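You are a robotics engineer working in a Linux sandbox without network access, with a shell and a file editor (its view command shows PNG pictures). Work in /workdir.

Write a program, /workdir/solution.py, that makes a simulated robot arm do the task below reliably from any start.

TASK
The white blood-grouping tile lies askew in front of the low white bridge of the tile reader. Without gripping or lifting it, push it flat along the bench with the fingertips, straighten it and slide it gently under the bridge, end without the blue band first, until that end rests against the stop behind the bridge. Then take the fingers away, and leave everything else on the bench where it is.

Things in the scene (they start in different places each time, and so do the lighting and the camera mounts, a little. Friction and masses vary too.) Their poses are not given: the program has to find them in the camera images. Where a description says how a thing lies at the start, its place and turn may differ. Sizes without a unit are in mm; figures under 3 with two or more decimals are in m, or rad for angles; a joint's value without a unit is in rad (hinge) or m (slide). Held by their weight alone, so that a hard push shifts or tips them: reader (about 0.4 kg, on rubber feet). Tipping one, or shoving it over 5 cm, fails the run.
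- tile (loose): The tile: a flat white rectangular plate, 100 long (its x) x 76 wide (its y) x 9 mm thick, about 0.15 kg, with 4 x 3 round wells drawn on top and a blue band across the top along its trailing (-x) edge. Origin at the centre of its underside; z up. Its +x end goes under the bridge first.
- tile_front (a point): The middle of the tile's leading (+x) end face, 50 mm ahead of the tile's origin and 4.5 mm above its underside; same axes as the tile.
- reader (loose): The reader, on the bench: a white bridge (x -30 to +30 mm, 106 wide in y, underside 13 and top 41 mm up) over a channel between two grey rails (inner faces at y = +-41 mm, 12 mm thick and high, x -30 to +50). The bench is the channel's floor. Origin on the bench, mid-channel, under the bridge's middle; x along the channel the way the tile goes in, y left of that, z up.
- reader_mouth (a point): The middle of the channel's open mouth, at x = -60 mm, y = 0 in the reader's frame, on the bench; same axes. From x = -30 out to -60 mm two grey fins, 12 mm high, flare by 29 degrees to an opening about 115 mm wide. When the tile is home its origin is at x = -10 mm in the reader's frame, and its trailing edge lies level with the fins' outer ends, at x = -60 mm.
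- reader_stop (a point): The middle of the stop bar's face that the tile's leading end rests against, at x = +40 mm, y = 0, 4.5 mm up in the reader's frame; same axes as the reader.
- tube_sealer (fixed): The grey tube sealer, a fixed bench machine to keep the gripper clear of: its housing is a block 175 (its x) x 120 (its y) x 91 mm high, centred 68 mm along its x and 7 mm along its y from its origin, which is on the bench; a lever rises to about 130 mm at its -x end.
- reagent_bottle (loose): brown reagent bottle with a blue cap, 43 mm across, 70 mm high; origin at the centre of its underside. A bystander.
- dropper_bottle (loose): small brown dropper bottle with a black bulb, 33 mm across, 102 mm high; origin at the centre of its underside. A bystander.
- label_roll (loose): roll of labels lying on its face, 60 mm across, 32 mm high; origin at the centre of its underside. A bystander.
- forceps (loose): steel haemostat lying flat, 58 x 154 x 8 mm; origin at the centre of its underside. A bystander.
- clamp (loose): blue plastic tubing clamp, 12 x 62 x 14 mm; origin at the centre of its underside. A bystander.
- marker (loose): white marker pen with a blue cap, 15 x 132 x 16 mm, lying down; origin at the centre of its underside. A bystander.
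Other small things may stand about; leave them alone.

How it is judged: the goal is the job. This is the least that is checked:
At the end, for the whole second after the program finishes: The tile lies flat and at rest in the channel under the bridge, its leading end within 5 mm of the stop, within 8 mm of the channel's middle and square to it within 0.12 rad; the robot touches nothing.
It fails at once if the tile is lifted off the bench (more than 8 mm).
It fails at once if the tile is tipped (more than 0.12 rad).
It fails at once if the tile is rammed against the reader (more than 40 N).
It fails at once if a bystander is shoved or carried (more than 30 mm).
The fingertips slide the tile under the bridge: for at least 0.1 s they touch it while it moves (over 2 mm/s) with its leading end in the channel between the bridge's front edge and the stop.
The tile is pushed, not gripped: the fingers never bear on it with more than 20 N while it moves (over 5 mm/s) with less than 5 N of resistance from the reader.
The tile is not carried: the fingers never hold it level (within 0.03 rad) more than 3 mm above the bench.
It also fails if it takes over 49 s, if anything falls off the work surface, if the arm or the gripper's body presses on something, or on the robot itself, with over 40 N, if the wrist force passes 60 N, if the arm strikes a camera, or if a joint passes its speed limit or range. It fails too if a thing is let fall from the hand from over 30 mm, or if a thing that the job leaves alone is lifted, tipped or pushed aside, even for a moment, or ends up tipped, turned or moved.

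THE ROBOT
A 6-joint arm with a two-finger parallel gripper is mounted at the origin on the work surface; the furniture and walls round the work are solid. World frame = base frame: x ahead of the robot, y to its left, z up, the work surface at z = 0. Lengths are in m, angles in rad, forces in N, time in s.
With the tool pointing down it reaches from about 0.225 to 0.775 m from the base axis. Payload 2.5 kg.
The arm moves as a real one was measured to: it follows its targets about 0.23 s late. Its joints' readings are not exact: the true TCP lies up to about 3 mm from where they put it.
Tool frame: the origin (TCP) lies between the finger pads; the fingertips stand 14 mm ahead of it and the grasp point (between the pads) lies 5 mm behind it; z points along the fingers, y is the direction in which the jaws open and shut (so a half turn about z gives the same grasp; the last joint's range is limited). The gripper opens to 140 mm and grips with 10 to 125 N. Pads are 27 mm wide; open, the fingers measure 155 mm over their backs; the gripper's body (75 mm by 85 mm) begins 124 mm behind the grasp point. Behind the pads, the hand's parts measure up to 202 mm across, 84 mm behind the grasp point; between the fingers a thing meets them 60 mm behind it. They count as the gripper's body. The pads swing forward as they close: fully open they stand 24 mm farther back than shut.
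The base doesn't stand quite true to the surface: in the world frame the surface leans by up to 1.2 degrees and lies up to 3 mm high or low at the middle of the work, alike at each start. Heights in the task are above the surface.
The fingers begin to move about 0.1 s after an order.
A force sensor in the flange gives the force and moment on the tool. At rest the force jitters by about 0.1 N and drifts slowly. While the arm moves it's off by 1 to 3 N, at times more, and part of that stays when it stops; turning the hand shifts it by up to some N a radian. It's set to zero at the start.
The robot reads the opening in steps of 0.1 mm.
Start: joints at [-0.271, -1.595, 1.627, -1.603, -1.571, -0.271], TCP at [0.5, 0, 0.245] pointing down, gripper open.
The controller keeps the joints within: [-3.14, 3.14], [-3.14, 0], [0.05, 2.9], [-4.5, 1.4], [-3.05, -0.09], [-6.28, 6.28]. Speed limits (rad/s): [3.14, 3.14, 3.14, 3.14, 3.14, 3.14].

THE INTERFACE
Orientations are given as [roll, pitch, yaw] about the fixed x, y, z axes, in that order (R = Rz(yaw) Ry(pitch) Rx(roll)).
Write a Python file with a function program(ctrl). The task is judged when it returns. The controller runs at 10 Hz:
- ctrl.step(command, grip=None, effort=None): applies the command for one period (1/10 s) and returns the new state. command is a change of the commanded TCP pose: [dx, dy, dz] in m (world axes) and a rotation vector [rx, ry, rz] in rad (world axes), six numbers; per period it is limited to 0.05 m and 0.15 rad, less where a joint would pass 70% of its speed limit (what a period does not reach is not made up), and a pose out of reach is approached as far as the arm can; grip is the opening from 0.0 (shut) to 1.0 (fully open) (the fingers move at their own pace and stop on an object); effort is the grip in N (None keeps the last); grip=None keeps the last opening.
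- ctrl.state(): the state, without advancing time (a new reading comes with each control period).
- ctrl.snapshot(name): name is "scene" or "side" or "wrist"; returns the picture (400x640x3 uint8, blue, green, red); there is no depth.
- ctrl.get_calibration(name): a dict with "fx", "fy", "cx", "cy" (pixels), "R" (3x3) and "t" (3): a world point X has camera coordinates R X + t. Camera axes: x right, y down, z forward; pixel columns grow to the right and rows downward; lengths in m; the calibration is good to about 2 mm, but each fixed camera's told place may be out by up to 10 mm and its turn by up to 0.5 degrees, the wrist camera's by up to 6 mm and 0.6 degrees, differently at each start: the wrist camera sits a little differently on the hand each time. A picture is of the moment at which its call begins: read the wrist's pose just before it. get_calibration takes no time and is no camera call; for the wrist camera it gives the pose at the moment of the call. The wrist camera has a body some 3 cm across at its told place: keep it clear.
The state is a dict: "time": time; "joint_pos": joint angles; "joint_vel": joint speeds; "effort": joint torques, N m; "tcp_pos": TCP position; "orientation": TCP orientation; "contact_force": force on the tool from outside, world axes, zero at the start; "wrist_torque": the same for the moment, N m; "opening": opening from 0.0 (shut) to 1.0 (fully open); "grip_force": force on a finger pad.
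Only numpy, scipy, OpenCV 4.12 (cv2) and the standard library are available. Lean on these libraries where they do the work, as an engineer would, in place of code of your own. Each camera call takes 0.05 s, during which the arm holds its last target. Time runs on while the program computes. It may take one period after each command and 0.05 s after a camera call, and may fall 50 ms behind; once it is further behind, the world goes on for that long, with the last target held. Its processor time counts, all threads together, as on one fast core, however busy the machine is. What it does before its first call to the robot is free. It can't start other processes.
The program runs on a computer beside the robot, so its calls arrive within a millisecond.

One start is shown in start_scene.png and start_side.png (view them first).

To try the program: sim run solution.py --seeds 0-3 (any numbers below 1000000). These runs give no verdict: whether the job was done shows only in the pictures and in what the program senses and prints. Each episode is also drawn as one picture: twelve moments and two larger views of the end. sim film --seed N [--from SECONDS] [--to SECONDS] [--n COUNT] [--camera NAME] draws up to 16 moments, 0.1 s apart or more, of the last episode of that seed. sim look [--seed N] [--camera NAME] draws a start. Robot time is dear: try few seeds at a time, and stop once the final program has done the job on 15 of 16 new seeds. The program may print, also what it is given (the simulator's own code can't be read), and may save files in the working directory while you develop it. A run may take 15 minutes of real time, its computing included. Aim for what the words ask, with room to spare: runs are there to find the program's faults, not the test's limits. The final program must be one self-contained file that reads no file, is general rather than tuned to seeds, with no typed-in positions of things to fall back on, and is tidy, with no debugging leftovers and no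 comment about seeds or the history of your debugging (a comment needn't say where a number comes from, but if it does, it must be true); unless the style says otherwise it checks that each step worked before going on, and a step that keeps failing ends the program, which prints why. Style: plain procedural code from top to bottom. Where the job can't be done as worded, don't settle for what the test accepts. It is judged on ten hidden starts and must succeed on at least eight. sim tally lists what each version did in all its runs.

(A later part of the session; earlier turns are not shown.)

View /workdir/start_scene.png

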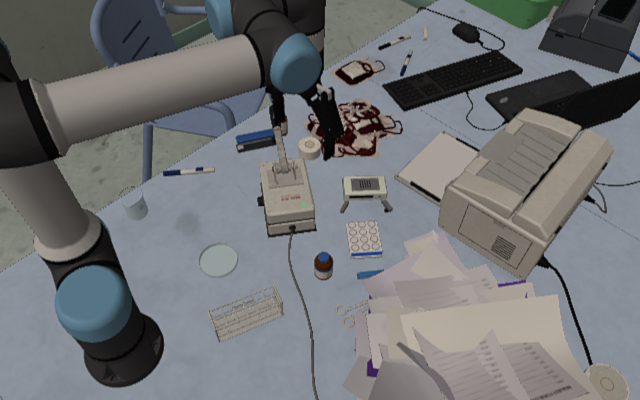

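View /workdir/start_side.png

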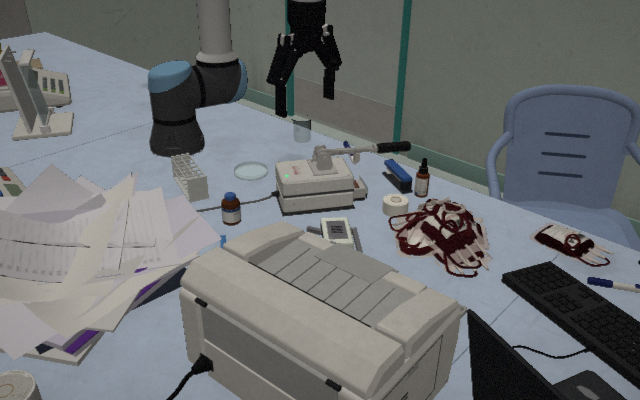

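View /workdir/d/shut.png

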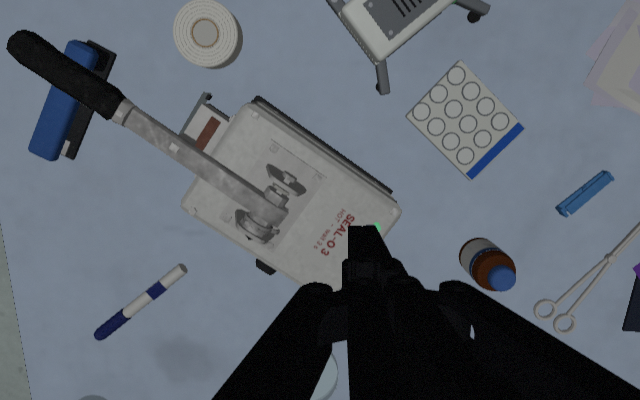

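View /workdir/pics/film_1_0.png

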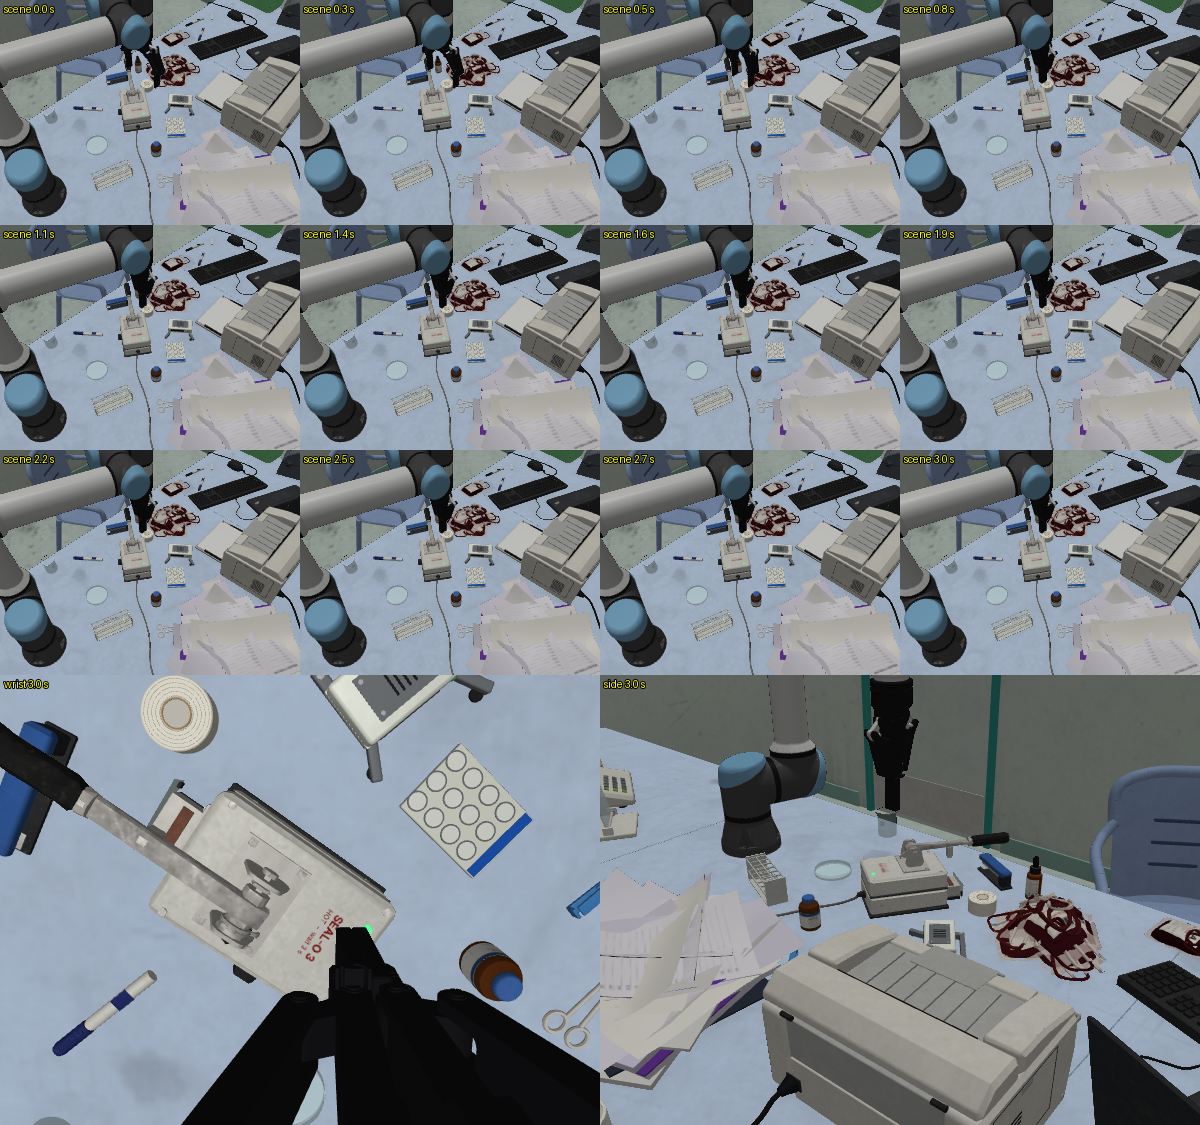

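```bash
cd /workdir; for s in $(seq 10 33); do sim look --seed $s --camera scene >/dev/null; sim look --seed $s --camera wrist > /dev/null; done; ls pics | wc -l
cat > rect.py <<'E'
import numpy as np,cv2,pickle
o=pickle.load(open('d/p0.pkl','rb'))
def top(im,c,z,ctr,yaw,w,h,res):
    K=np.array([[c['fx'],0,c['cx']],[0,c['fy'],c['cy']],[0,0,1]]);R=np.array(c['R']);t=np.array(c['t'])
    f=np.array([np.cos(yaw),np.sin(yaw),0]);l=np.array([-f[1],f[0],0])
    O=np.array([*ctr,z])+f*h/2*res+l*w/2*res
    H=K@np.c_[R@(-l*res),R@(-f*res),R@O+t]
    return cv2.warpPerspective(im,H,(w,h),flags=cv2.INTER_LINEAR|cv2.WARP_INVERSE_MAP)
if __name__=='__main__':
  T=[]
  for i in range(24):
    im=cv2.imread(f'pics/look_{9+2*i}.png')
    T.append(top(im,o['scene'][0],0.009,(0.56,-0.12),0.75,260,330,0.0015))
  cv2.imwrite('m.png',cv2.convertScaleAbs(np.vstack([np.hstack(T[i:i+6]) for i in range(0,24,6)]),alpha=1.4))
  T=[cv2.resize(cv2.imread(f'pics/look_{10+2*i}.png')[:300,280:],(270,225)) for i in range(24)]
  cv2.imwrite('m2.png',cv2.convertScaleAbs(np.vstack([np.hstack(T[i:i+6]) for i in range(0,24,6)]),alpha=1.4))
E
python3 rect.py
```

View /workdir/m.png

View /workdir/m2.png

```text
57
```

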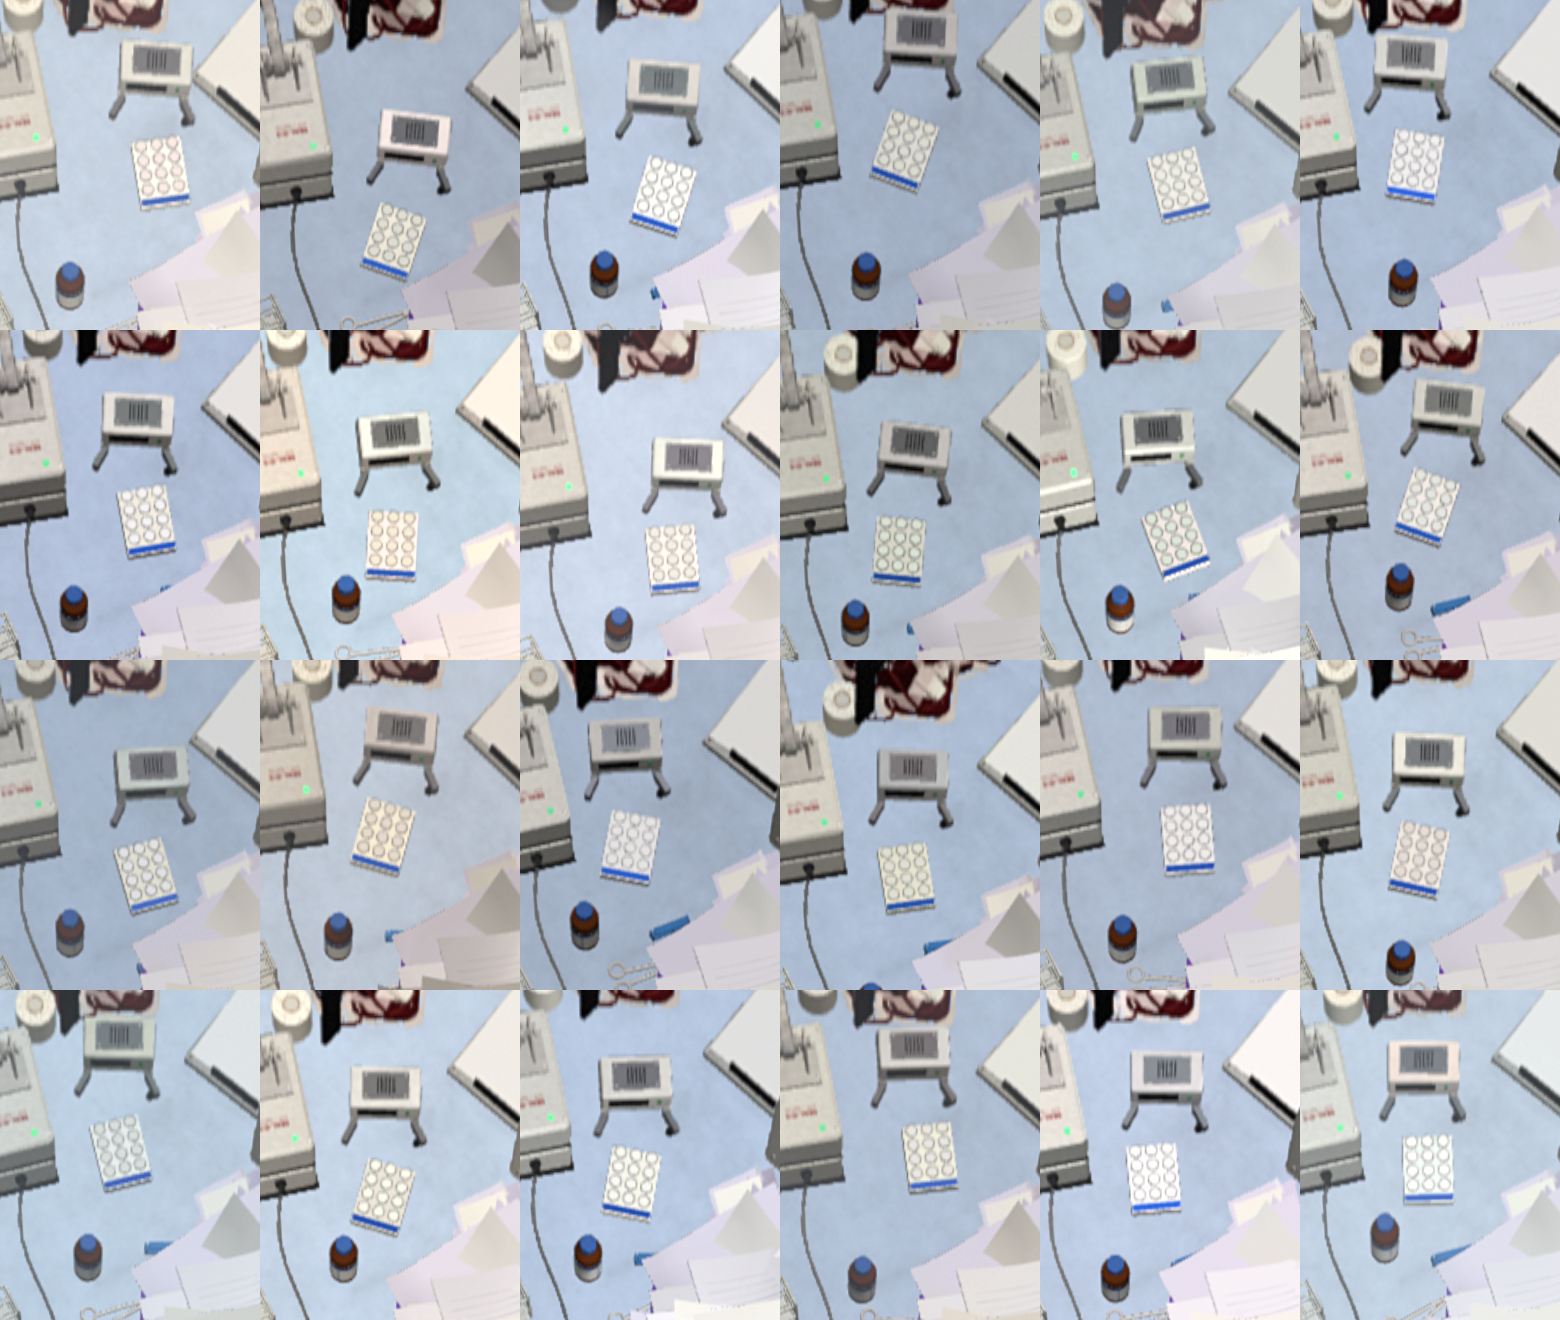

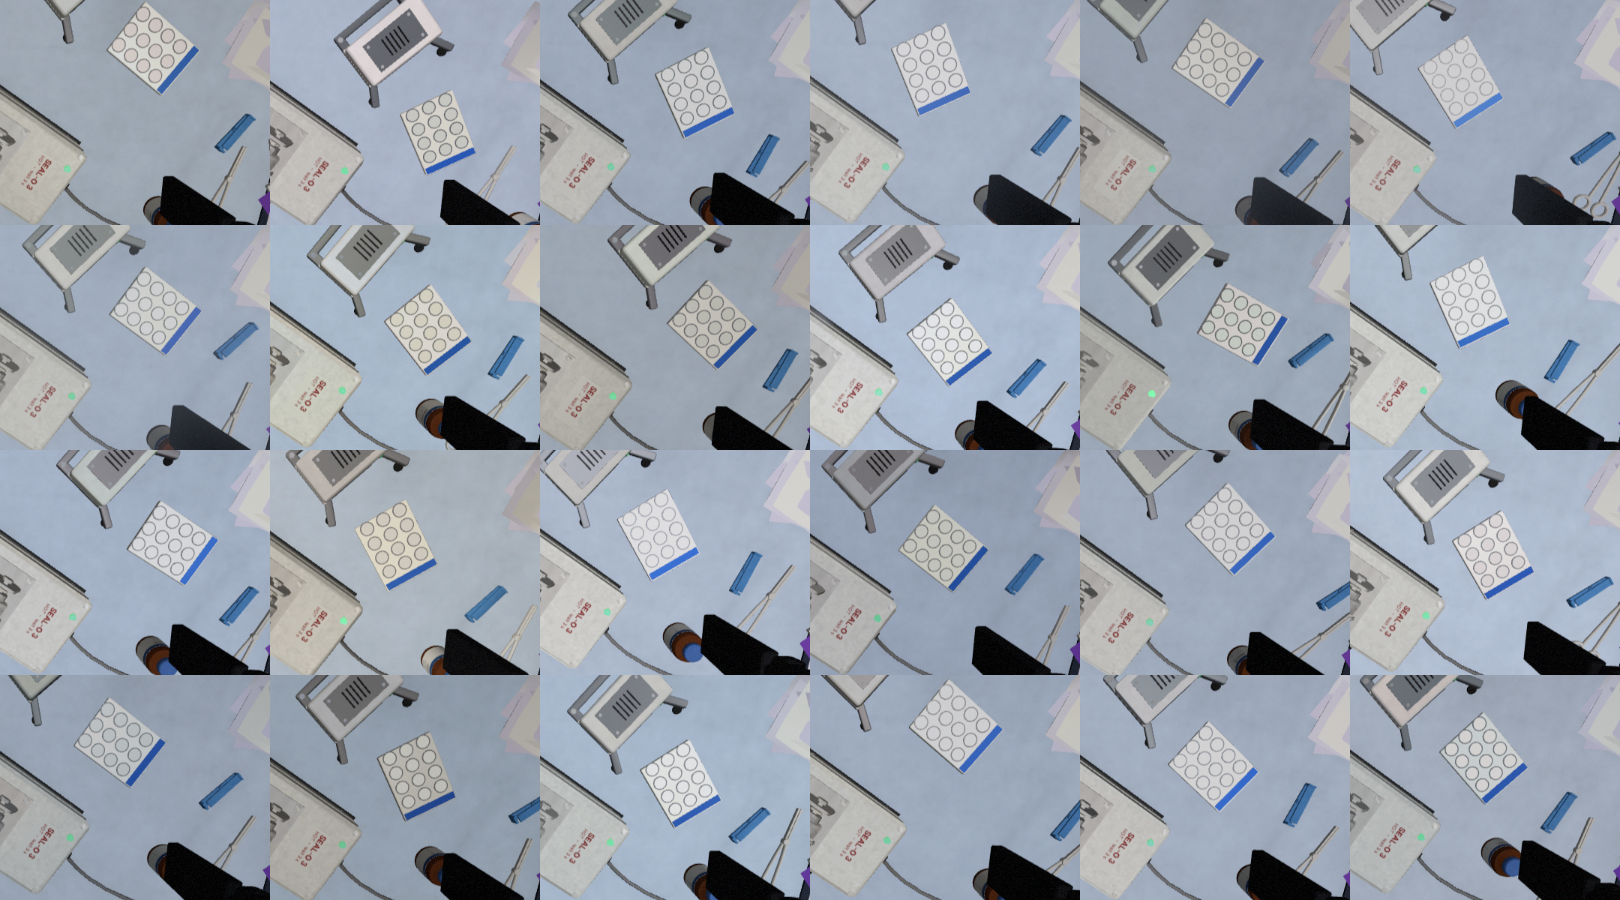

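```bash
cd /workdir; cat > p1.py <<'E'
import numpy as np, cv2, pickle
from scipy.spatial.transform import Rotation as Ro
np.set_printoptions(precision=4,suppress=True)
def program(ctrl):
    c=ctrl.get_calibration('wrist');R=np.array(c['R']);t=np.array(c['t']);C=-R.T@t
    def bp(u,v,z=0.009):
        d=R.T@np.array([(u-c['cx'])/c['fx'],(v-c['cy'])/c['fy'],1]);return C+d*(z-C[2])/d[2]
    a=bp(496,152);b=bp(433,89);f=b-a;f/=np.linalg.norm(f);yaw=np.arctan2(f[1],f[0]);print(a,b,yaw)
    s=ctrl.state();cur=np.r_[s['tcp_pos'],0.]
    out=[]
    def go(p,y,T,g=None):
        nonlocal cur
        tg=np.r_[p,y];n=int(T*10);st=cur.copy()
        for i in range(1,n+1):
            u=i/n;u=u*u*(3-2*u);nx=st+(tg-st)*u;d=nx-cur;cur=nx
            s=ctrl.step([*d[:3],0,0,d[3]],grip=g)
        for i in range(6):
            s=ctrl.step([0]*6);print('  ',s['tcp_pos']-cur[:3],s['contact_force'])
    def snap():
        s=ctrl.state();c=ctrl.get_calibration('wrist');im=ctrl.snapshot('wrist');out.append((s,c,im));cv2.imwrite(f'd/w{len(out)}.png',im)
    snap()
    P=lambda x,z:np.r_[(a+f*x)[:2],z]
    go(P(0.04,0.15),yaw,2,0.3);snap()
    go(P(0.10,0.08),yaw,1.5);snap()
    go(P(-0.03,0.10),yaw,1.5);snap()
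    go(P(-0.03,0.03),yaw,1.5);snap()
    f0=ctrl.state()['contact_force']
    for i in range(60):
        s=ctrl.step([0,0,-0.0005,0,0,0]);cur[2]-=0.0005;print(round(cur[2],4),s['tcp_pos'],s['contact_force']-f0)
        if s['contact_force'][2]-f0[2]>4:break
    for i in range(6):
        s=ctrl.step([0]*6);print(s['tcp_pos'],s['contact_force']-f0)
    snap()
    go(P(-0.03,cur[2]+0.004),yaw,0.5);snap()
    cv2.imwrite('d/sc.png',ctrl.snapshot('scene'));cv2.imwrite('d/si.png',ctrl.snapshot('side'))
    pickle.dump(out,open('d/p1.pkl','wb'))
E
sim run p1.py --seeds 0; python3 -c "
import cv2,numpy as np
im=[cv2.imread(f'd/{i}.png') for i in 'w2 w3 w4 w7 sc si'.split()]
cv2.imwrite('m.png',cv2.convertScaleAbs(np.vstack([np.hstack(im[0:2]),np.hstack(im[2:4]),np.hstack(im[4:6])]),alpha=1.5))"
```

View /workdir/m.png

```text
seed 0: ran (16.25 s)
  peaks (forces smoothed over 0.04 s; joint_speed as a share of its limit): {'wrist_N': 25.75, 'joint_speed': 0.24}
  printed:
    [ 0.524  -0.1648  0.009 ] [ 0.5872 -0.0956  0.009 ] 0.8303270885822805
       [-0.0011  0.0028  0.002 ] [-6.133  -0.4151 -0.7591]
       [-0.0005  0.0013  0.0009] [-6.1255 -0.8829  0.2249]
       [-0.0002  0.0006  0.0004] [-5.8766 -1.1577 -0.2008]
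       [-0.0001  0.0002  0.0001] [-6.1821 -0.6406 -0.3345]
       [-0.      0.0001  0.0001] [-5.9619 -1.1161 -0.4165]
       [-0.      0.0001  0.    ] [-5.5684 -0.9687 -0.328 ]
       [-0.0015 -0.0016  0.0025] [-5.5808 -1.435  -0.1774]
       [-0.0007 -0.0007  0.0011] [-6.6683 -1.2481 -0.2684]
       [-0.0003 -0.0003  0.0004] [-5.766  -1.4422  0.0763]
       [-0.0001 -0.0001  0.0002] [-5.8326 -1.2907  0.1208]
       [-0.     -0.0001  0.0001] [-6.2978 -1.2977  0.2341]
       [-0. -0.  0.] [-6.0426 -1.3582 -0.0178]
       [ 0.0032  0.0033 -0.0007] [-6.0096 -0.8659 -0.2911]
       [ 0.0014  0.0015 -0.0003] [-6.3475 -1.6138 -0.3692]
       [ 0.0006  0.0006 -0.0001] [-5.6016 -1.0366 -0.3917]
       [ 0.0003  0.0003 -0.    ] [-5.5387 -0.5634  0.0087]
       [ 0.0001  0.0001 -0.    ] [-5.5868 -0.7271 -0.1907]
       [0.0001 0.     0.    ] [-6.0002 -0.4768 -0.1079]
       [-0.      0.      0.0025] [-5.6746 -1.6782 -0.3831]
       [-0.      0.      0.0011] [-5.9293 -1.4244  0.1722]
       [-0.      0.      0.0005] [-5.6052 -1.1855  0.047 ]
       [0.     0.     0.0002] [-6.017  -1.1655 -0.0948]
       [0.     0.     0.0001] [-5.9898 -1.2855  0.2037]
       [-0.  0.  0.] [-6.1032 -1.0882  0.1945]
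    0.0295 [ 0.5038 -0.1869  0.03  ] [-0.0961  0.1263  0.2223]
    0.029 [ 0.5038 -0.1869  0.0298] [0.3907 0.0772 0.0111]
    0.0285 [ 0.5038 -0.1869  0.0295] [ 0.0277  0.1528 -0.03  ]
    0.028 [ 0.5038 -0.1869  0.0291] [ 0.223   0.0443 -0.163 ]
    0.0275 [ 0.5038 -0.1869  0.0286] [ 0.1186 -0.5364  0.1859]
    0.027 [ 0.5038 -0.1869  0.0281] [-0.0648 -0.5688 -0.0528]
    0.0265 [ 0.5038 -0.1869  0.0276] [ 0.4297 -0.0576  0.5206]
    0.026 [ 0.5038 -0.1869  0.0271] [ 0.1251 -0.1122  0.4999]
    0.0255 [ 0.5038 -0.1869  0.0266] [-0.2189  0.1279 -0.0014]
    0.025 [ 0.5038 -0.1869  0.0261] [0.3944 0.5065 0.0891]
    0.0245 [ 0.5038 -0.1869  0.0256] [-0.1888  0.112   0.324 ]
    0.024 [ 0.5038 -0.1869  0.0251] [ 0.2459 -0.3148  0.0146]
    0.0235 [ 0.5038 -0.1869  0.0246] [ 0.1337  0.5189 -0.1748]
    0.023 [ 0.5038 -0.1869  0.0241] [0.2899 0.4154 0.1632]
    0.0225 [ 0.5038 -0.1869  0.0236] [0.4867 0.0924 0.447 ]
    0.022 [ 0.5038 -0.1869  0.0231] [-0.1605  0.1533  0.3941]
    0.0215 [ 0.5038 -0.1869  0.0226] [-0.0648  0.2066  0.2031]
    0.021 [ 0.5038 -0.1869  0.0221] [ 0.3174  0.236  -0.0376]
    0.0205 [ 0.5038 -0.1869  0.0216] [ 0.5105  0.3327 -0.0782]
    0.02 [ 0.5038 -0.1869  0.0211] [-0.2114  0.1534 -0.5512]
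    0.0195 [ 0.5038 -0.1869  0.0206] [-0.1408  0.0837 -0.2567]
    0.019 [ 0.5038 -0.1869  0.0201] [-0.4728  0.1972 -0.3559]
    0.0185 [ 0.5038 -0.1869  0.0196] [-0.2213  0.148  -0.5468]
    0.018 [ 0.5038 -0.1869  0.0191] [ 0.193   0.5298 -0.1445]
    0.0175 [ 0.5038 -0.1869  0.0186] [0.0909 0.4497 0.3423]
    0.017 [ 0.5038 -0.1869  0.0181] [ 0.3899 -0.3156  0.0574]
    0.0165 [ 0.5038 -0.1869  0.0176] [ 0.1609 -0.0803  0.0211]
    0.016 [ 0.5038 -0.1869  0.0171] [ 1.0285  0.0564 -0.4624]
    0.0155 [ 0.5038 -0.1869  0.0166] [ 0.1545  0.135  -0.5273]
    0.015 [ 0.5038 -0.1869  0.0161] [ 0.7218  0.0691 -0.1786]
    0.0145 [ 0.5038 -0.1869  0.0156] [ 0.2697  0.6098 -0.0647]
    0.014 [ 0.5038 -0.1869  0.0151] [ 0.2015  0.6137 -0.0204]
    0.0135 [ 0.5038 -0.1869  0.0146] [-0.3252  0.3615  0.2125]
    0.013 [ 0.5038 -0.1869  0.0141] [0.3072 0.506  0.3428]
    0.0125 [ 0.5038 -0.1869  0.0136] [0.4145 0.4765 0.1778]
    0.012 [ 0.5038 -0.1869  0.0131] [-0.1061  0.3099  0.3698]
    0.0115 [ 0.5038 -0.1869  0.0126] [0.1965 0.3579 0.1496]
    0.011 [ 0.5038 -0.1869  0.0121] [-0.0046 -0.0216  1.4485]
    0.0105 [ 0.5039 -0.187   0.0119] [-3.2234  1.8621 10.0976]
    [ 0.504  -0.1871  0.0118] [-5.9517  3.5262 17.031 ]
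    [ 0.5041 -0.1872  0.0117] [-8.0456  4.4987 20.8483]
    [ 0.5041 -0.1872  0.0117] [-8.8711  4.8096 22.5099]
    [ 0.5041 -0.1872  0.0117] [-9.5003  5.13   23.134 ]
    [ 0.5041 -0.1872  0.0117] [-9.4824  5.1085 23.2227]
    [ 0.5041 -0.1872  0.0117] [-9.5504  5.4021 23.3883]
       [ 0.     -0.     -0.0008] [-5.9894 -0.9698  0.0319]
       [ 0.      0.     -0.0003] [-5.7075 -1.5982 -0.2875]
       [ 0.     -0.     -0.0001] [-5.9289 -1.1475 -0.0735]
       [ 0. -0. -0.] [-5.8954 -1.1825 -0.0717]
       [ 0.  0. -0.] [-5.8609 -1.614  -0.057 ]
       [ 0. -0.  0.] [-6.0394 -1.5868 -0.4112]
seed 0 drawn, picture: /workdir/pics/film_2_0.png
1 run
```

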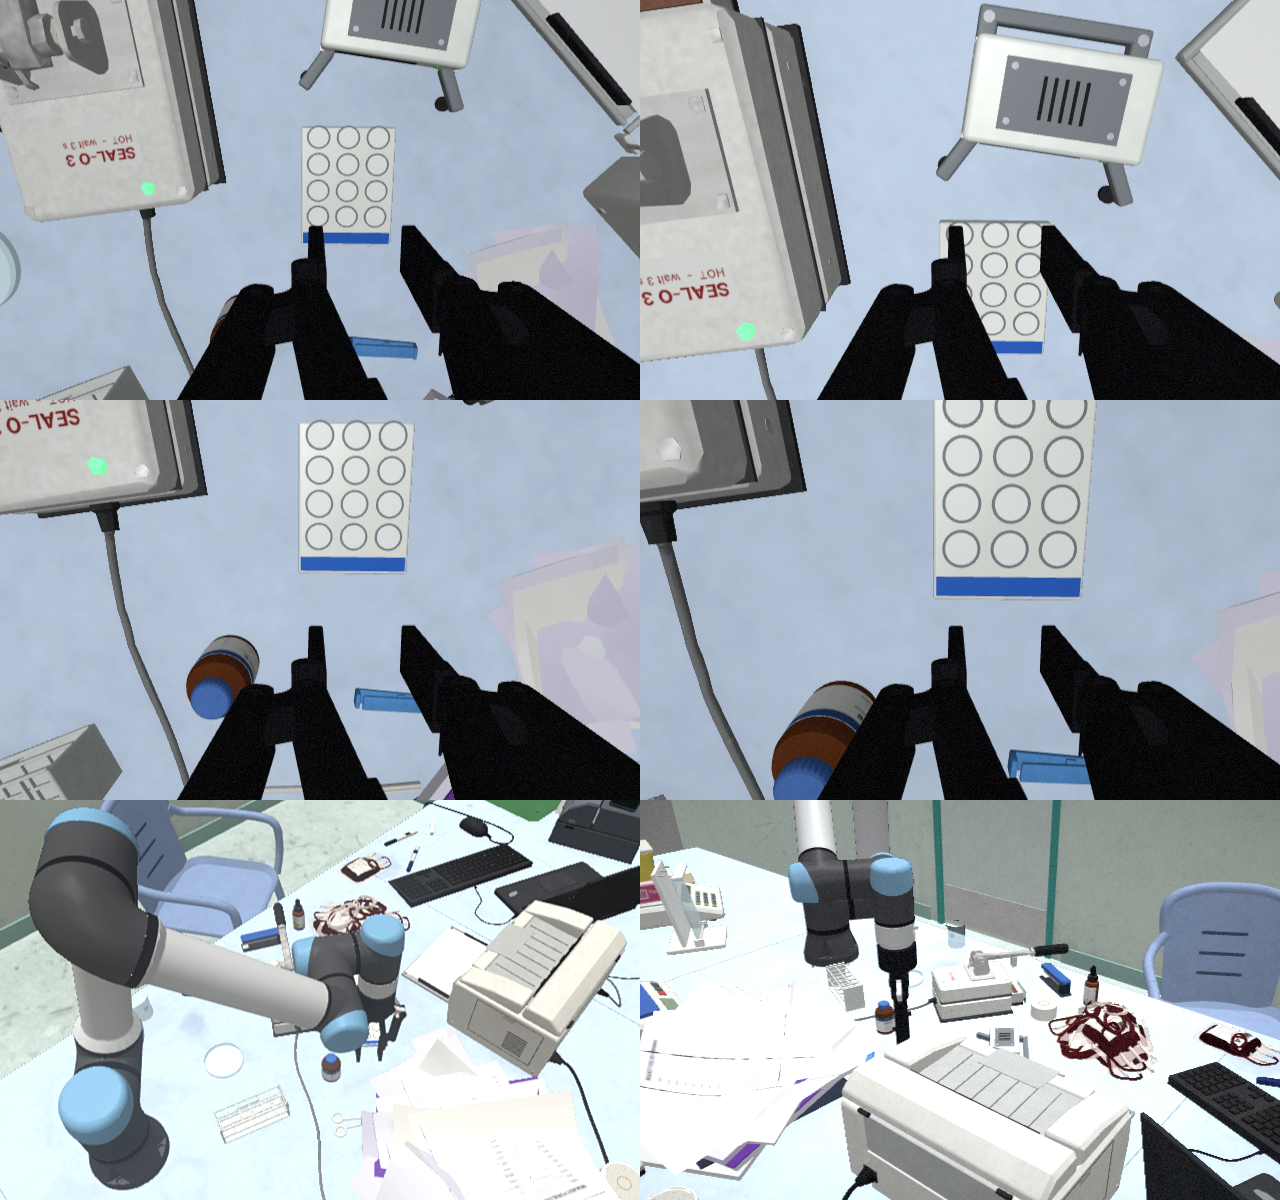

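```bash
cd /workdir; cat > r2.py <<'E'
from rect import *
o=pickle.load(open('d/p1.pkl','rb'))
a=top(o[3][2],o[3][1],0.009,(0.5555,-0.130),0.83,600,700,0.0002)
b=top(o[2][2],o[2][1],0.041,(0.667,-0.028),0.70,800,700,0.0002)
c=top(o[2][2],o[2][1],0.012,(0.667,-0.028),0.70,800,700,0.0002)
d=cv2.resize(o[6][2][160:300,290:410],(600,700),interpolation=cv2.INTER_NEAREST)
cv2.imwrite('m.png',cv2.convertScaleAbs(np.vstack([np.hstack([a,b]),np.hstack([d,c])]),alpha=1.5))
for s,c,im in o:
    from scipy.spatial.transform import Rotation as Ro
    Rt=Ro.from_euler('xyz',s['orientation']).as_matrix();R=np.array(c['R']);C=-R.T@c['t']
    print(Rt.T@(C-s['tcp_pos']),Ro.from_matrix(R@Rt).as_rotvec(),s['opening'])
print(o[6][2][170:240,312:319,1].tolist())
E
python3 r2.py
```

View /workdir/m.png

```text
[ 0.07412451 -0.02220952 -0.21002117] [ 0.17498927  0.17515653 -1.56295855] 0.9996857142857142
[ 0.07411227 -0.02220318 -0.2100085 ] [ 0.17503095  0.17517185 -1.56293285] 0.3003642857142857
[ 0.07411989 -0.02221007 -0.21000243] [ 0.17503128  0.17519867 -1.56292712] 0.3003642857142857
[ 0.07412262 -0.02221083 -0.21000411] [ 0.17500557  0.17518686 -1.56293158] 0.3003642857142857
[ 0.07412764 -0.02220281 -0.21001531] [ 0.17500735  0.1751386  -1.56292567] 0.3003642857142857
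[ 0.07411942 -0.02221148 -0.21001364] [ 0.17499151  0.17519617 -1.56293342] 0.2996
[ 0.07412387 -0.02222064 -0.21000487] [ 0.17498691  0.17518715 -1.56290707] 0.3003642857142857
[[139, 138, 139, 139, 139, 138, 138], [140, 139, 140, 139, 137, 139, 138], [138, 139, 138, 139, 139, 139, 138], [139, 139, 138, 138, 138, 139, 138], [139, 140, 139, 138, 139, 139, 138], [139, 138, 138, 139, 139, 138, 138], [114, 116, 115, 114, 115, 113, 114], [70, 69, 68, 71, 71, 72, 72], [56, 59, 58, 61, 59, 57, 60], [57, 58, 61, 59, 59, 60, 58], [60, 59, 57, 61, 59, 58, 59], [59, 59, 57, 58, 59, 59, 59], [60, 58, 60, 60, 58, 59, 57], [59, 58, 58, 60, 58, 60, 60], [60, 61, 62, 60, 58, 58, 60], [57, 60, 60, 59, 58, 57, 57], [59, 60, 61, 59, 57, 58, 60], [59, 59, 58, 58, 60, 60, 58], [57, 59, 55, 59, 58, 59, 58], [59, 58, 57, 58, 59, 58, 58], [58, 58, 58, 58, 58, 56, 60], [59, 57, 58, 57, 59, 59, 57], [59, 57, 57, 57, 60, 59, 59], [58, 59, 56, 59, 59, 57, 57], [56, 59, 60, 57, 59, 59, 58], [70, 70, 70, 70, 72, 70, 69], [116, 116, 116, 117, 117, 118, 117], [130, 131, 132, 131, 130, 132, 131], [116, 116, 117, 119, 118, 117, 119], [119, 118, 119, 120, 118, 118, 120], [126, 126, 125, 126, 125, 125, 126], [126, 126, 125, 126, 125, 124, 126], [126, 125, 126, 125, 125, 125, 125], [125, 125, 125, 126, 125, 126, 125], [126, 127, 127, 126, 125, 125, 126], [126, 125, 127, 123, 126, 125, 126], [126, 126, 125, 128, 127, 125, 126], [126, 127, 126, 125, 126, 127, 126], [127, 127, 126, 126, 126, 126, 126], [126, 127, 127, 125, 128, 127, 124], [125, 125, 127, 126, 127, 127, 126], [126, 125, 126, 126, 127, 125, 126], [126, 125, 126, 126, 127, 126, 126], [126, 125, 127, 125, 126, 126, 128], [126, 126, 125, 126, 126, 126, 126], [127, 127, 126, 124, 126, 125, 127], [126, 126, 126, 127, 126, 127, 127], [126, 126, 127, 127, 125, 126, 125], [126, 126, 125, 125, 126, 126, 128], [126, 127, 126, 126, 126, 126, 126], [126, 125, 127, 126, 125, 124, 128], [125, 125, 126, 126, 126, 126, 127], [125, 126, 127, 125, 125, 125,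 125], [125, 125, 126, 126, 126, 125, 124], [125, 126, 125, 124, 125, 126, 125], [93, 94, 96, 95, 94, 97, 94], [25, 29, 25, 26, 24, 24, 30], [8, 8, 11, 10, 4, 9, 8], [9, 11, 5, 4, 2, 5, 2], [7, 3, 2, 8, 3, 8, 13], [10, 14, 8, 9, 12, 2, 2], [4, 5, 9, 8, 7, 0, 0], [0, 2, 1, 11, 9, 7, 3], [5, 5, 0, 10, 4, 6, 6], [8, 10, 11, 9, 8, 1, 7], [0, 2, 9, 6, 3, 0, 0], [4, 6, 5, 7, 10, 4, 9], [8, 6, 8, 6, 0, 1, 3], [5, 6, 2, 7, 6, 4, 2], [2, 0, 6, 1, 3, 7, 0]]
```

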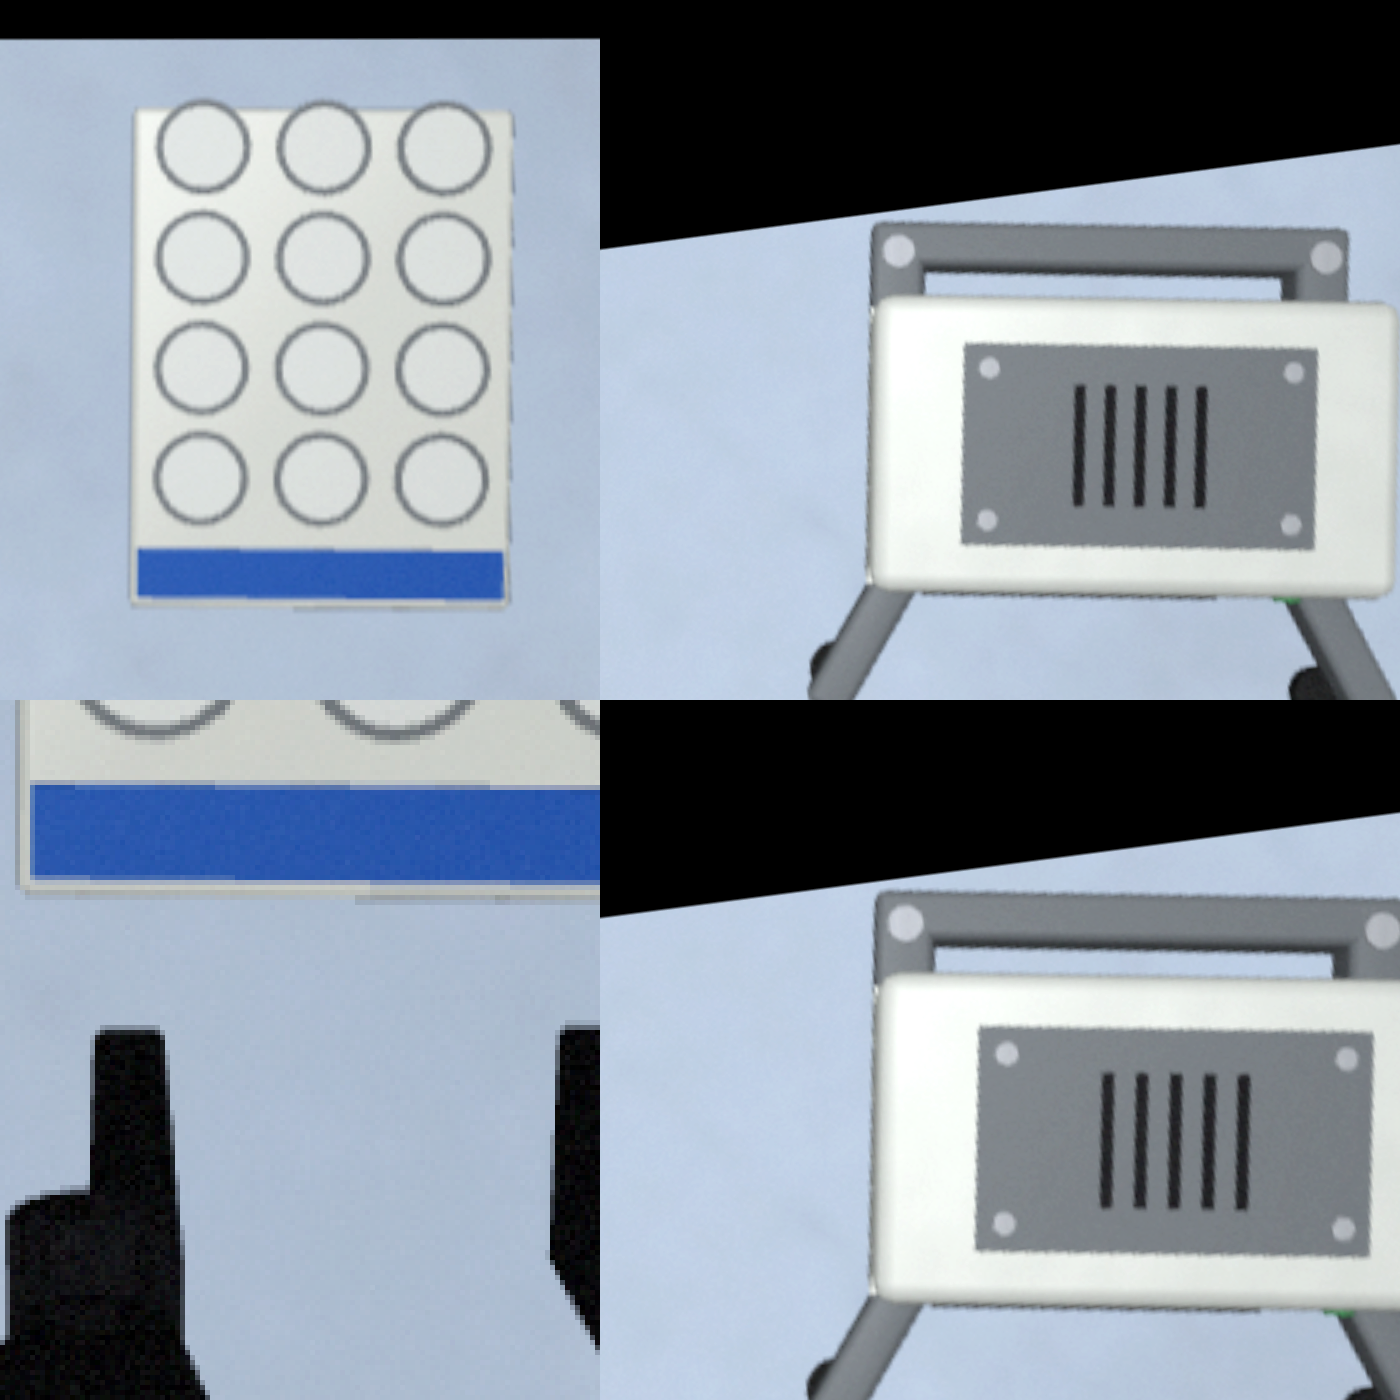

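```bash
cd /workdir; cat > per.py <<'E'
import cv2, numpy as np
from scipy.optimize import least_squares
from scipy.spatial.transform import Rotation
def rot2(a): return np.array([[np.cos(a),-np.sin(a)],[np.sin(a),np.cos(a)]])
def Kof(c): return np.array([[c['fx'],0,c['cx']],[0,c['fy'],c['cy']],[0,0,1.]])
def tile_t(res):
    x,y=np.meshgrid(np.arange(-50,50,.25)+.125,np.arange(-38,38,.25)+.125)
    im=np.full(x.shape+(3,),200,np.float32)
    for a in (-24,-2,20,42):
        for b in (-24,0,24): im[abs(np.hypot(x-a,y-b)-8.9)<.7]=110
    im[(abs(x+43.5)<5)&(abs(y)<36.5)]=(170,85,40)
    return cv2.resize(im,None,fx=.25/res,fy=.25/res,interpolation=cv2.INTER_AREA).astype(np.uint8)
def reader_t(res):
    x,y=np.meshgrid(np.arange(-28,28,.25)+.125,np.arange(-50,50,.25)+.125)
    im=np.full(x.shape+(3,),220,np.float32)
    im[(abs(x)<20)&(abs(y)<35)]=120
    for b in (-12,-6,0,6,12): im[(abs(x)<12)&(abs(y-b)<1)]=30
    return cv2.resize(im,None,fx=.25/res,fy=.25/res,interpolation=cv2.INTER_AREA).astype(np.uint8)
def search(im,c,T,res,z,ctr,half,yaws):
    K=Kof(c);R=np.array(c['R']);t=np.array(c['t']);n=int(2*half/res);best=(-1,)
    for a in yaws:
        A=rot2(a)*res;O=np.array(ctr)-A@[(n-1)/2,(n-1)/2]
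        H=K@np.c_[R[:,:2]@A,R@np.r_[O,z]+t]
        w=cv2.warpPerspective(im,H,(n,n),flags=cv2.INTER_LINEAR|cv2.WARP_INVERSE_MAP)
        _,v,_,loc=cv2.minMaxLoc(cv2.matchTemplate(w,T,cv2.TM_CCOEFF_NORMED))
        if v>best[0]: best=(v,np.r_[O+A@(np.array(loc)+[(T.shape[1]-1)/2,(T.shape[0]-1)/2]),a])
    return best
E
for s in $(seq 34 99); do sim look --seed $s --camera scene >/dev/null; done
cat > stats.py <<'E'
from per import *
import pickle
np.set_printoptions(precision=2,suppress=True,linewidth=150)
o=pickle.load(open('d/p0.pkl','rb'));c=o['scene'][0]
R=np.array(c['R']);C=-R.T@c['t'];Ki=np.linalg.inv(Kof(c))
files=[(10+i,9+2*i) for i in range(24)]+[(34+i,57+i) for i in range(66)]+[(i,i+1) for i in range(6)]
rows=[]
for seed,k in files:
    im=cv2.imread(f'pics/look_{k}.png')
    v,t=search(im,c,tile_t(1),.001,.009,(.56,-.13),.13,np.arange(.1,1.4,.03))
    v2,r=search(im,c,reader_t(1),.001,.041,(.66,-.03),.13,np.arange(.4,1.1,.02))
    rel=np.r_[rot2(-r[2])@(t[:2]-r[:2])*1000,t[2]-r[2]]
    f=im.astype(float);m=((f[...,0]>1.7*f[...,2])&(f[...,0]>50)).astype(np.uint8)
    n,l,st,ce=cv2.connectedComponentsWithStats(m);b=(np.nan,np.nan)
    for i in range(1,n):
        if 30<st[i,4]<160 and 7<st[i,2]<14 and 290<ce[i,0]<380 and 230<ce[i,1]<330:
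            d=R.T@Ki@[*ce[i],1];p=C+d*(.066-C[2])/d[2];b=rot2(-t[2])@(p[:2]-t[:2])*1000+[50,0]
    rows.append([seed,v,v2,*rel,r[2],*b]);print(np.array(rows[-1]))
rows=np.array(rows);np.save('d/rows.npy',rows);print(np.nanmin(rows,0),np.nanmax(rows,0),np.corrcoef(rows[:,4],rows[:,5]))
E
python3 stats.py
```

```text
[  10.      0.76    0.93 -135.76  -19.7     0.23    0.68 -110.26  162.31]
[11.    0.35  0.9  29.15  1.12  0.03  0.58   nan   nan]
[  12.      0.8     0.93 -142.64  -12.15   -0.22    0.68 -102.43   45.78]
[  13.      0.8     0.93 -149.4     9.53   -0.26    0.66 -161.25  -16.96]
[  14.      0.77    0.93 -131.68   -2.38    0.14    0.86 -152.87   74.58]
[  15.      0.76    0.94 -134.56  -17.33   -0.1     0.68 -141.11  -14.45]
[  16.      0.73    0.93 -132.28  -19.07    0.19    0.72  -77.87  130.  ]
[  17.      0.77    0.94 -139.01   17.2    -0.16    0.86  -49.73   64.51]
[  18.      0.44    0.92 -121.58  -10.64   -0.03    0.7   -81.38   95.68]
[  19.      0.76    0.92 -135.43    6.22    0.03    0.64  -77.81   54.75]
[  20.      0.78    0.92 -137.84  -18.96    0.3     0.82  -31.26  121.19]
[  21.      0.73    0.93 -130.79   14.81   -0.21    0.64  -92.64   -4.46]
[  22.      0.75    0.93 -135.05   13.28    0.23    0.8   -15.4   137.34]
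[  23.      0.77    0.93 -133.42   13.28   -0.17    0.66 -125.98   21.25]
[  24.      0.77    0.91 -134.48   -1.18   -0.22    0.8   -92.17   43.55]
[  25.      0.72    0.9  -136.46    3.86    0.19    0.72 -141.24   84.98]
[  26.      0.79    0.94 -139.79   -7.48    0.08    0.74 -107.16  108.75]
[  27.      0.79    0.93 -130.9     8.49   -0.17    0.72 -121.16   -6.82]
[  28.      0.74    0.92 -144.22   -6.62    0.26    0.74 -104.85   91.58]
[  29.      0.76    0.93 -136.99    3.82   -0.3     0.76  -72.79   24.05]
[  30.      0.78    0.93 -131.09   15.3    -0.24    0.82  -93.88  -36.41]
[  31.      0.71    0.92 -136.04  -23.24    0.1     0.78 -134.06  126.7 ]
[  32.      0.77    0.94 -131.88   15.96    0.11    0.74 -108.99   73.67]
[  33.      0.76    0.93 -133.81  -10.03    0.05    0.74  -66.43   69.43]
[  34.      0.74    0.93 -133.08    9.37    0.25    0.78  -87.57   90.7 ]
[  35.      0.8     0.94 -149.44  -21.01    0.25    0.9    -3.16  144.75]
[  36.      0.8     0.94 -138.23    9.82    0.08    0.68  -78.43   68.68]
[  37.      0.67    0.9  -130.67    6.27   -0.25    0.62 -150.49   -6.66]
[  38.      0.76    0.94 -129.56  -20.9    -0.01    0.8  -142.59   91.04]
[  39.      0.78    0.93 -133.65   12.62   -0.19    0.74  -61.86    9.33]
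[  40.      0.79    0.94 -134.25   18.04   -0.13    0.68     nan     nan]
[  41.      0.75    0.91 -128.22   -9.52    0.07    0.84 -154.88  105.95]
[  42.      0.77    0.93 -137.78   14.9    -0.05    0.78 -124.64   -2.3 ]
[  43.      0.78    0.94 -136.89   -1.22    0.17    0.8   -27.61  105.33]
[  44.      0.76    0.93 -139.04  -17.66   -0.01    0.8  -145.13  150.05]
[  45.      0.71    0.9  -132.08    7.05    0.05    0.8   -71.5    34.51]
[  46.      0.74    0.93 -124.93   -2.84   -0.28    0.74 -123.98   47.71]
[  47.      0.7     0.91 -129.49   -9.03    0.22    0.84  -62.17  130.41]
[  48.      0.76    0.94 -136.61   11.88    0.03    0.82  -74.95   80.87]
[  49.      0.74    0.92 -131.03  -21.23    0.31    0.78 -112.75  146.06]
[  50.      0.71    0.93 -140.3     0.35    0.05    0.92 -116.83   67.19]
[  51.      0.72    0.93 -127.69  -17.48    0.17    0.68 -164.95  122.72]
[  52.      0.78    0.93 -133.9    18.01   -0.31    0.68  -93.57    4.49]
[  53.      0.4     0.91 -143.76   24.05    0.39    0.82     nan     nan]
[  54.      0.78    0.94 -145.67   -4.31   -0.23    0.78 -123.93  -34.48]
[  55.      0.75    0.93 -137.3    11.22    0.24    0.76 -121.     81.62]
[  56.      0.77    0.94 -135.87  -14.31   -0.06    0.82 -133.94  131.47]
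[  57.      0.79    0.94 -146.93   10.82   -0.03    0.82 -115.26   74.73]
[  58.      0.78    0.93 -133.02  -17.41   -0.19    0.68  -87.34   51.56]
[  59.      0.76    0.93 -140.21  -16.03    0.29    0.74  -54.5   124.92]
[  60.      0.79    0.94 -133.28    0.29    0.3     0.88  -63.19  126.52]
[  61.      0.78    0.93 -137.55   15.72    0.29    0.86  -58.25  127.76]
[  62.      0.72    0.92 -128.14   15.65    0.21    0.7  -130.03   85.31]
[  63.      0.64    0.92 -137.03  -17.36   -0.17    0.72  -84.5    79.91]
[  64.      0.75    0.93 -128.49  -18.77    0.07    0.78 -161.16   94.61]
[  65.      0.75    0.92 -125.3     1.5    -0.29    0.72 -115.87   23.52]
[  66.      0.73    0.93 -134.9    13.36   -0.06    0.82 -146.02   62.28]
[  67.      0.77    0.94 -134.03   -9.54   -0.05    0.66  -88.56   63.86]
[  68.      0.79    0.93 -138.94    0.32    0.18    0.7  -103.62   89.53]
[  69.      0.74    0.93 -133.98    7.32   -0.04    0.8  -113.97  105.93]
[  70.      0.8     0.93 -131.95   -3.79   -0.3     0.82 -142.66   39.74]
[  71.      0.79    0.94 -137.05    0.79    0.06    0.82  -94.43   11.3 ]
[  72.      0.7     0.89 -122.38  -19.25    0.07    0.78 -128.97   66.47]
[  73.      0.73    0.92 -137.77  -19.58   -0.21    0.82  -74.7   100.87]
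[  74.      0.79    0.93 -145.12   11.1     0.08    0.68  -68.89   49.69]
[  75.      0.72    0.92 -125.49    6.19    0.27    0.76  -67.9   121.36]
[  76.      0.75    0.92 -141.49    5.19    0.03    0.76  -13.     82.58]
[  77.      0.78    0.93 -142.71  -10.18   -0.21    0.7   -84.2    11.83]
[  78.      0.77    0.87 -139.9     0.25   -0.12    0.88  -88.78   96.98]
[  79.      0.78    0.93 -132.36    0.52    0.29    0.8   -42.73  100.22]
[  80.      0.68    0.91 -130.31  -12.66    0.17    0.8   -99.65  154.95]
[  81.      0.77    0.93 -141.09   -3.62   -0.22    0.8  -163.67   11.13]
[  82.      0.73    0.93 -136.33   14.26   -0.13    0.86 -131.71   24.32]
[  83.      0.75    0.94 -136.7   -11.81   -0.04    0.74  -99.19   60.4 ]
[  84.      0.74    0.91 -138.54    5.45   -0.12    0.82 -148.     31.68]
[  85.      0.72    0.91 -122.79   -9.3    -0.09    0.76 -127.12   89.84]
[  86.      0.8     0.93 -142.03    6.7    -0.21    0.76  -88.2    52.38]
[  87.      0.75    0.93 -140.12  -18.01    0.02    0.68  -83.09   74.39]
[  88.      0.78    0.94 -141.81   16.52    0.1     0.72 -142.25   51.54]
[  89.      0.71    0.91 -138.93   -7.33   -0.15    0.82 -131.55   92.46]
[  90.      0.78    0.93 -133.37  -12.5    -0.15    0.7  -156.4    17.13]
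[  91.      0.75    0.93 -128.55   11.08    0.25    0.72 -133.8    95.18]
[  92.      0.74    0.93 -142.02   12.04   -0.31    0.74 -162.87  -27.61]
[  93.      0.73    0.93 -131.29  -16.72   -0.05    0.78 -132.74   76.83]
[  94.      0.77    0.92 -140.36  -11.97    0.23    0.68  -84.07   68.05]
[  95.      0.75    0.93 -134.36   -6.74    0.19    0.72 -124.25   50.62]
[  96.      0.76    0.93 -138.75    6.36    0.27    0.82 -129.84   94.03]
[  97.      0.77    0.93 -144.69    9.72   -0.28    0.92 -145.23   64.59]
[  98.      0.78    0.94 -148.26   -9.97   -0.26    0.72 -140.11   11.42]
[  99.      0.73    0.9  -132.14   -1.98    0.03    0.88  -70.48  112.33]
[   0.      0.8     0.93 -134.76   14.83    0.14    0.68  -71.85   89.68]
[   1.      0.79    0.93 -139.66   -7.25   -0.04    0.86  -82.4   102.61]
[   2.      0.79    0.93 -136.      8.19   -0.28    0.68 -134.05   -9.64]
[   3.      0.77    0.93 -141.45   -5.78   -0.19    0.74 -106.23   -5.67]
[   4.      0.78    0.93 -136.83  -10.28   -0.17    0.66 -152.57    5.97]
[   5.      0.77    0.93 -141.84  -12.41   -0.23    0.72 -133.61   57.  ]
[   0.      0.35    0.87 -149.44  -23.24   -0.31    0.58 -164.95  -36.41] [ 99.     0.8    0.94  29.15  24.05   0.39   0.92  -3.16 162.31] [[ 1.   -0.08]
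 [-0.08  1.  ]]
```

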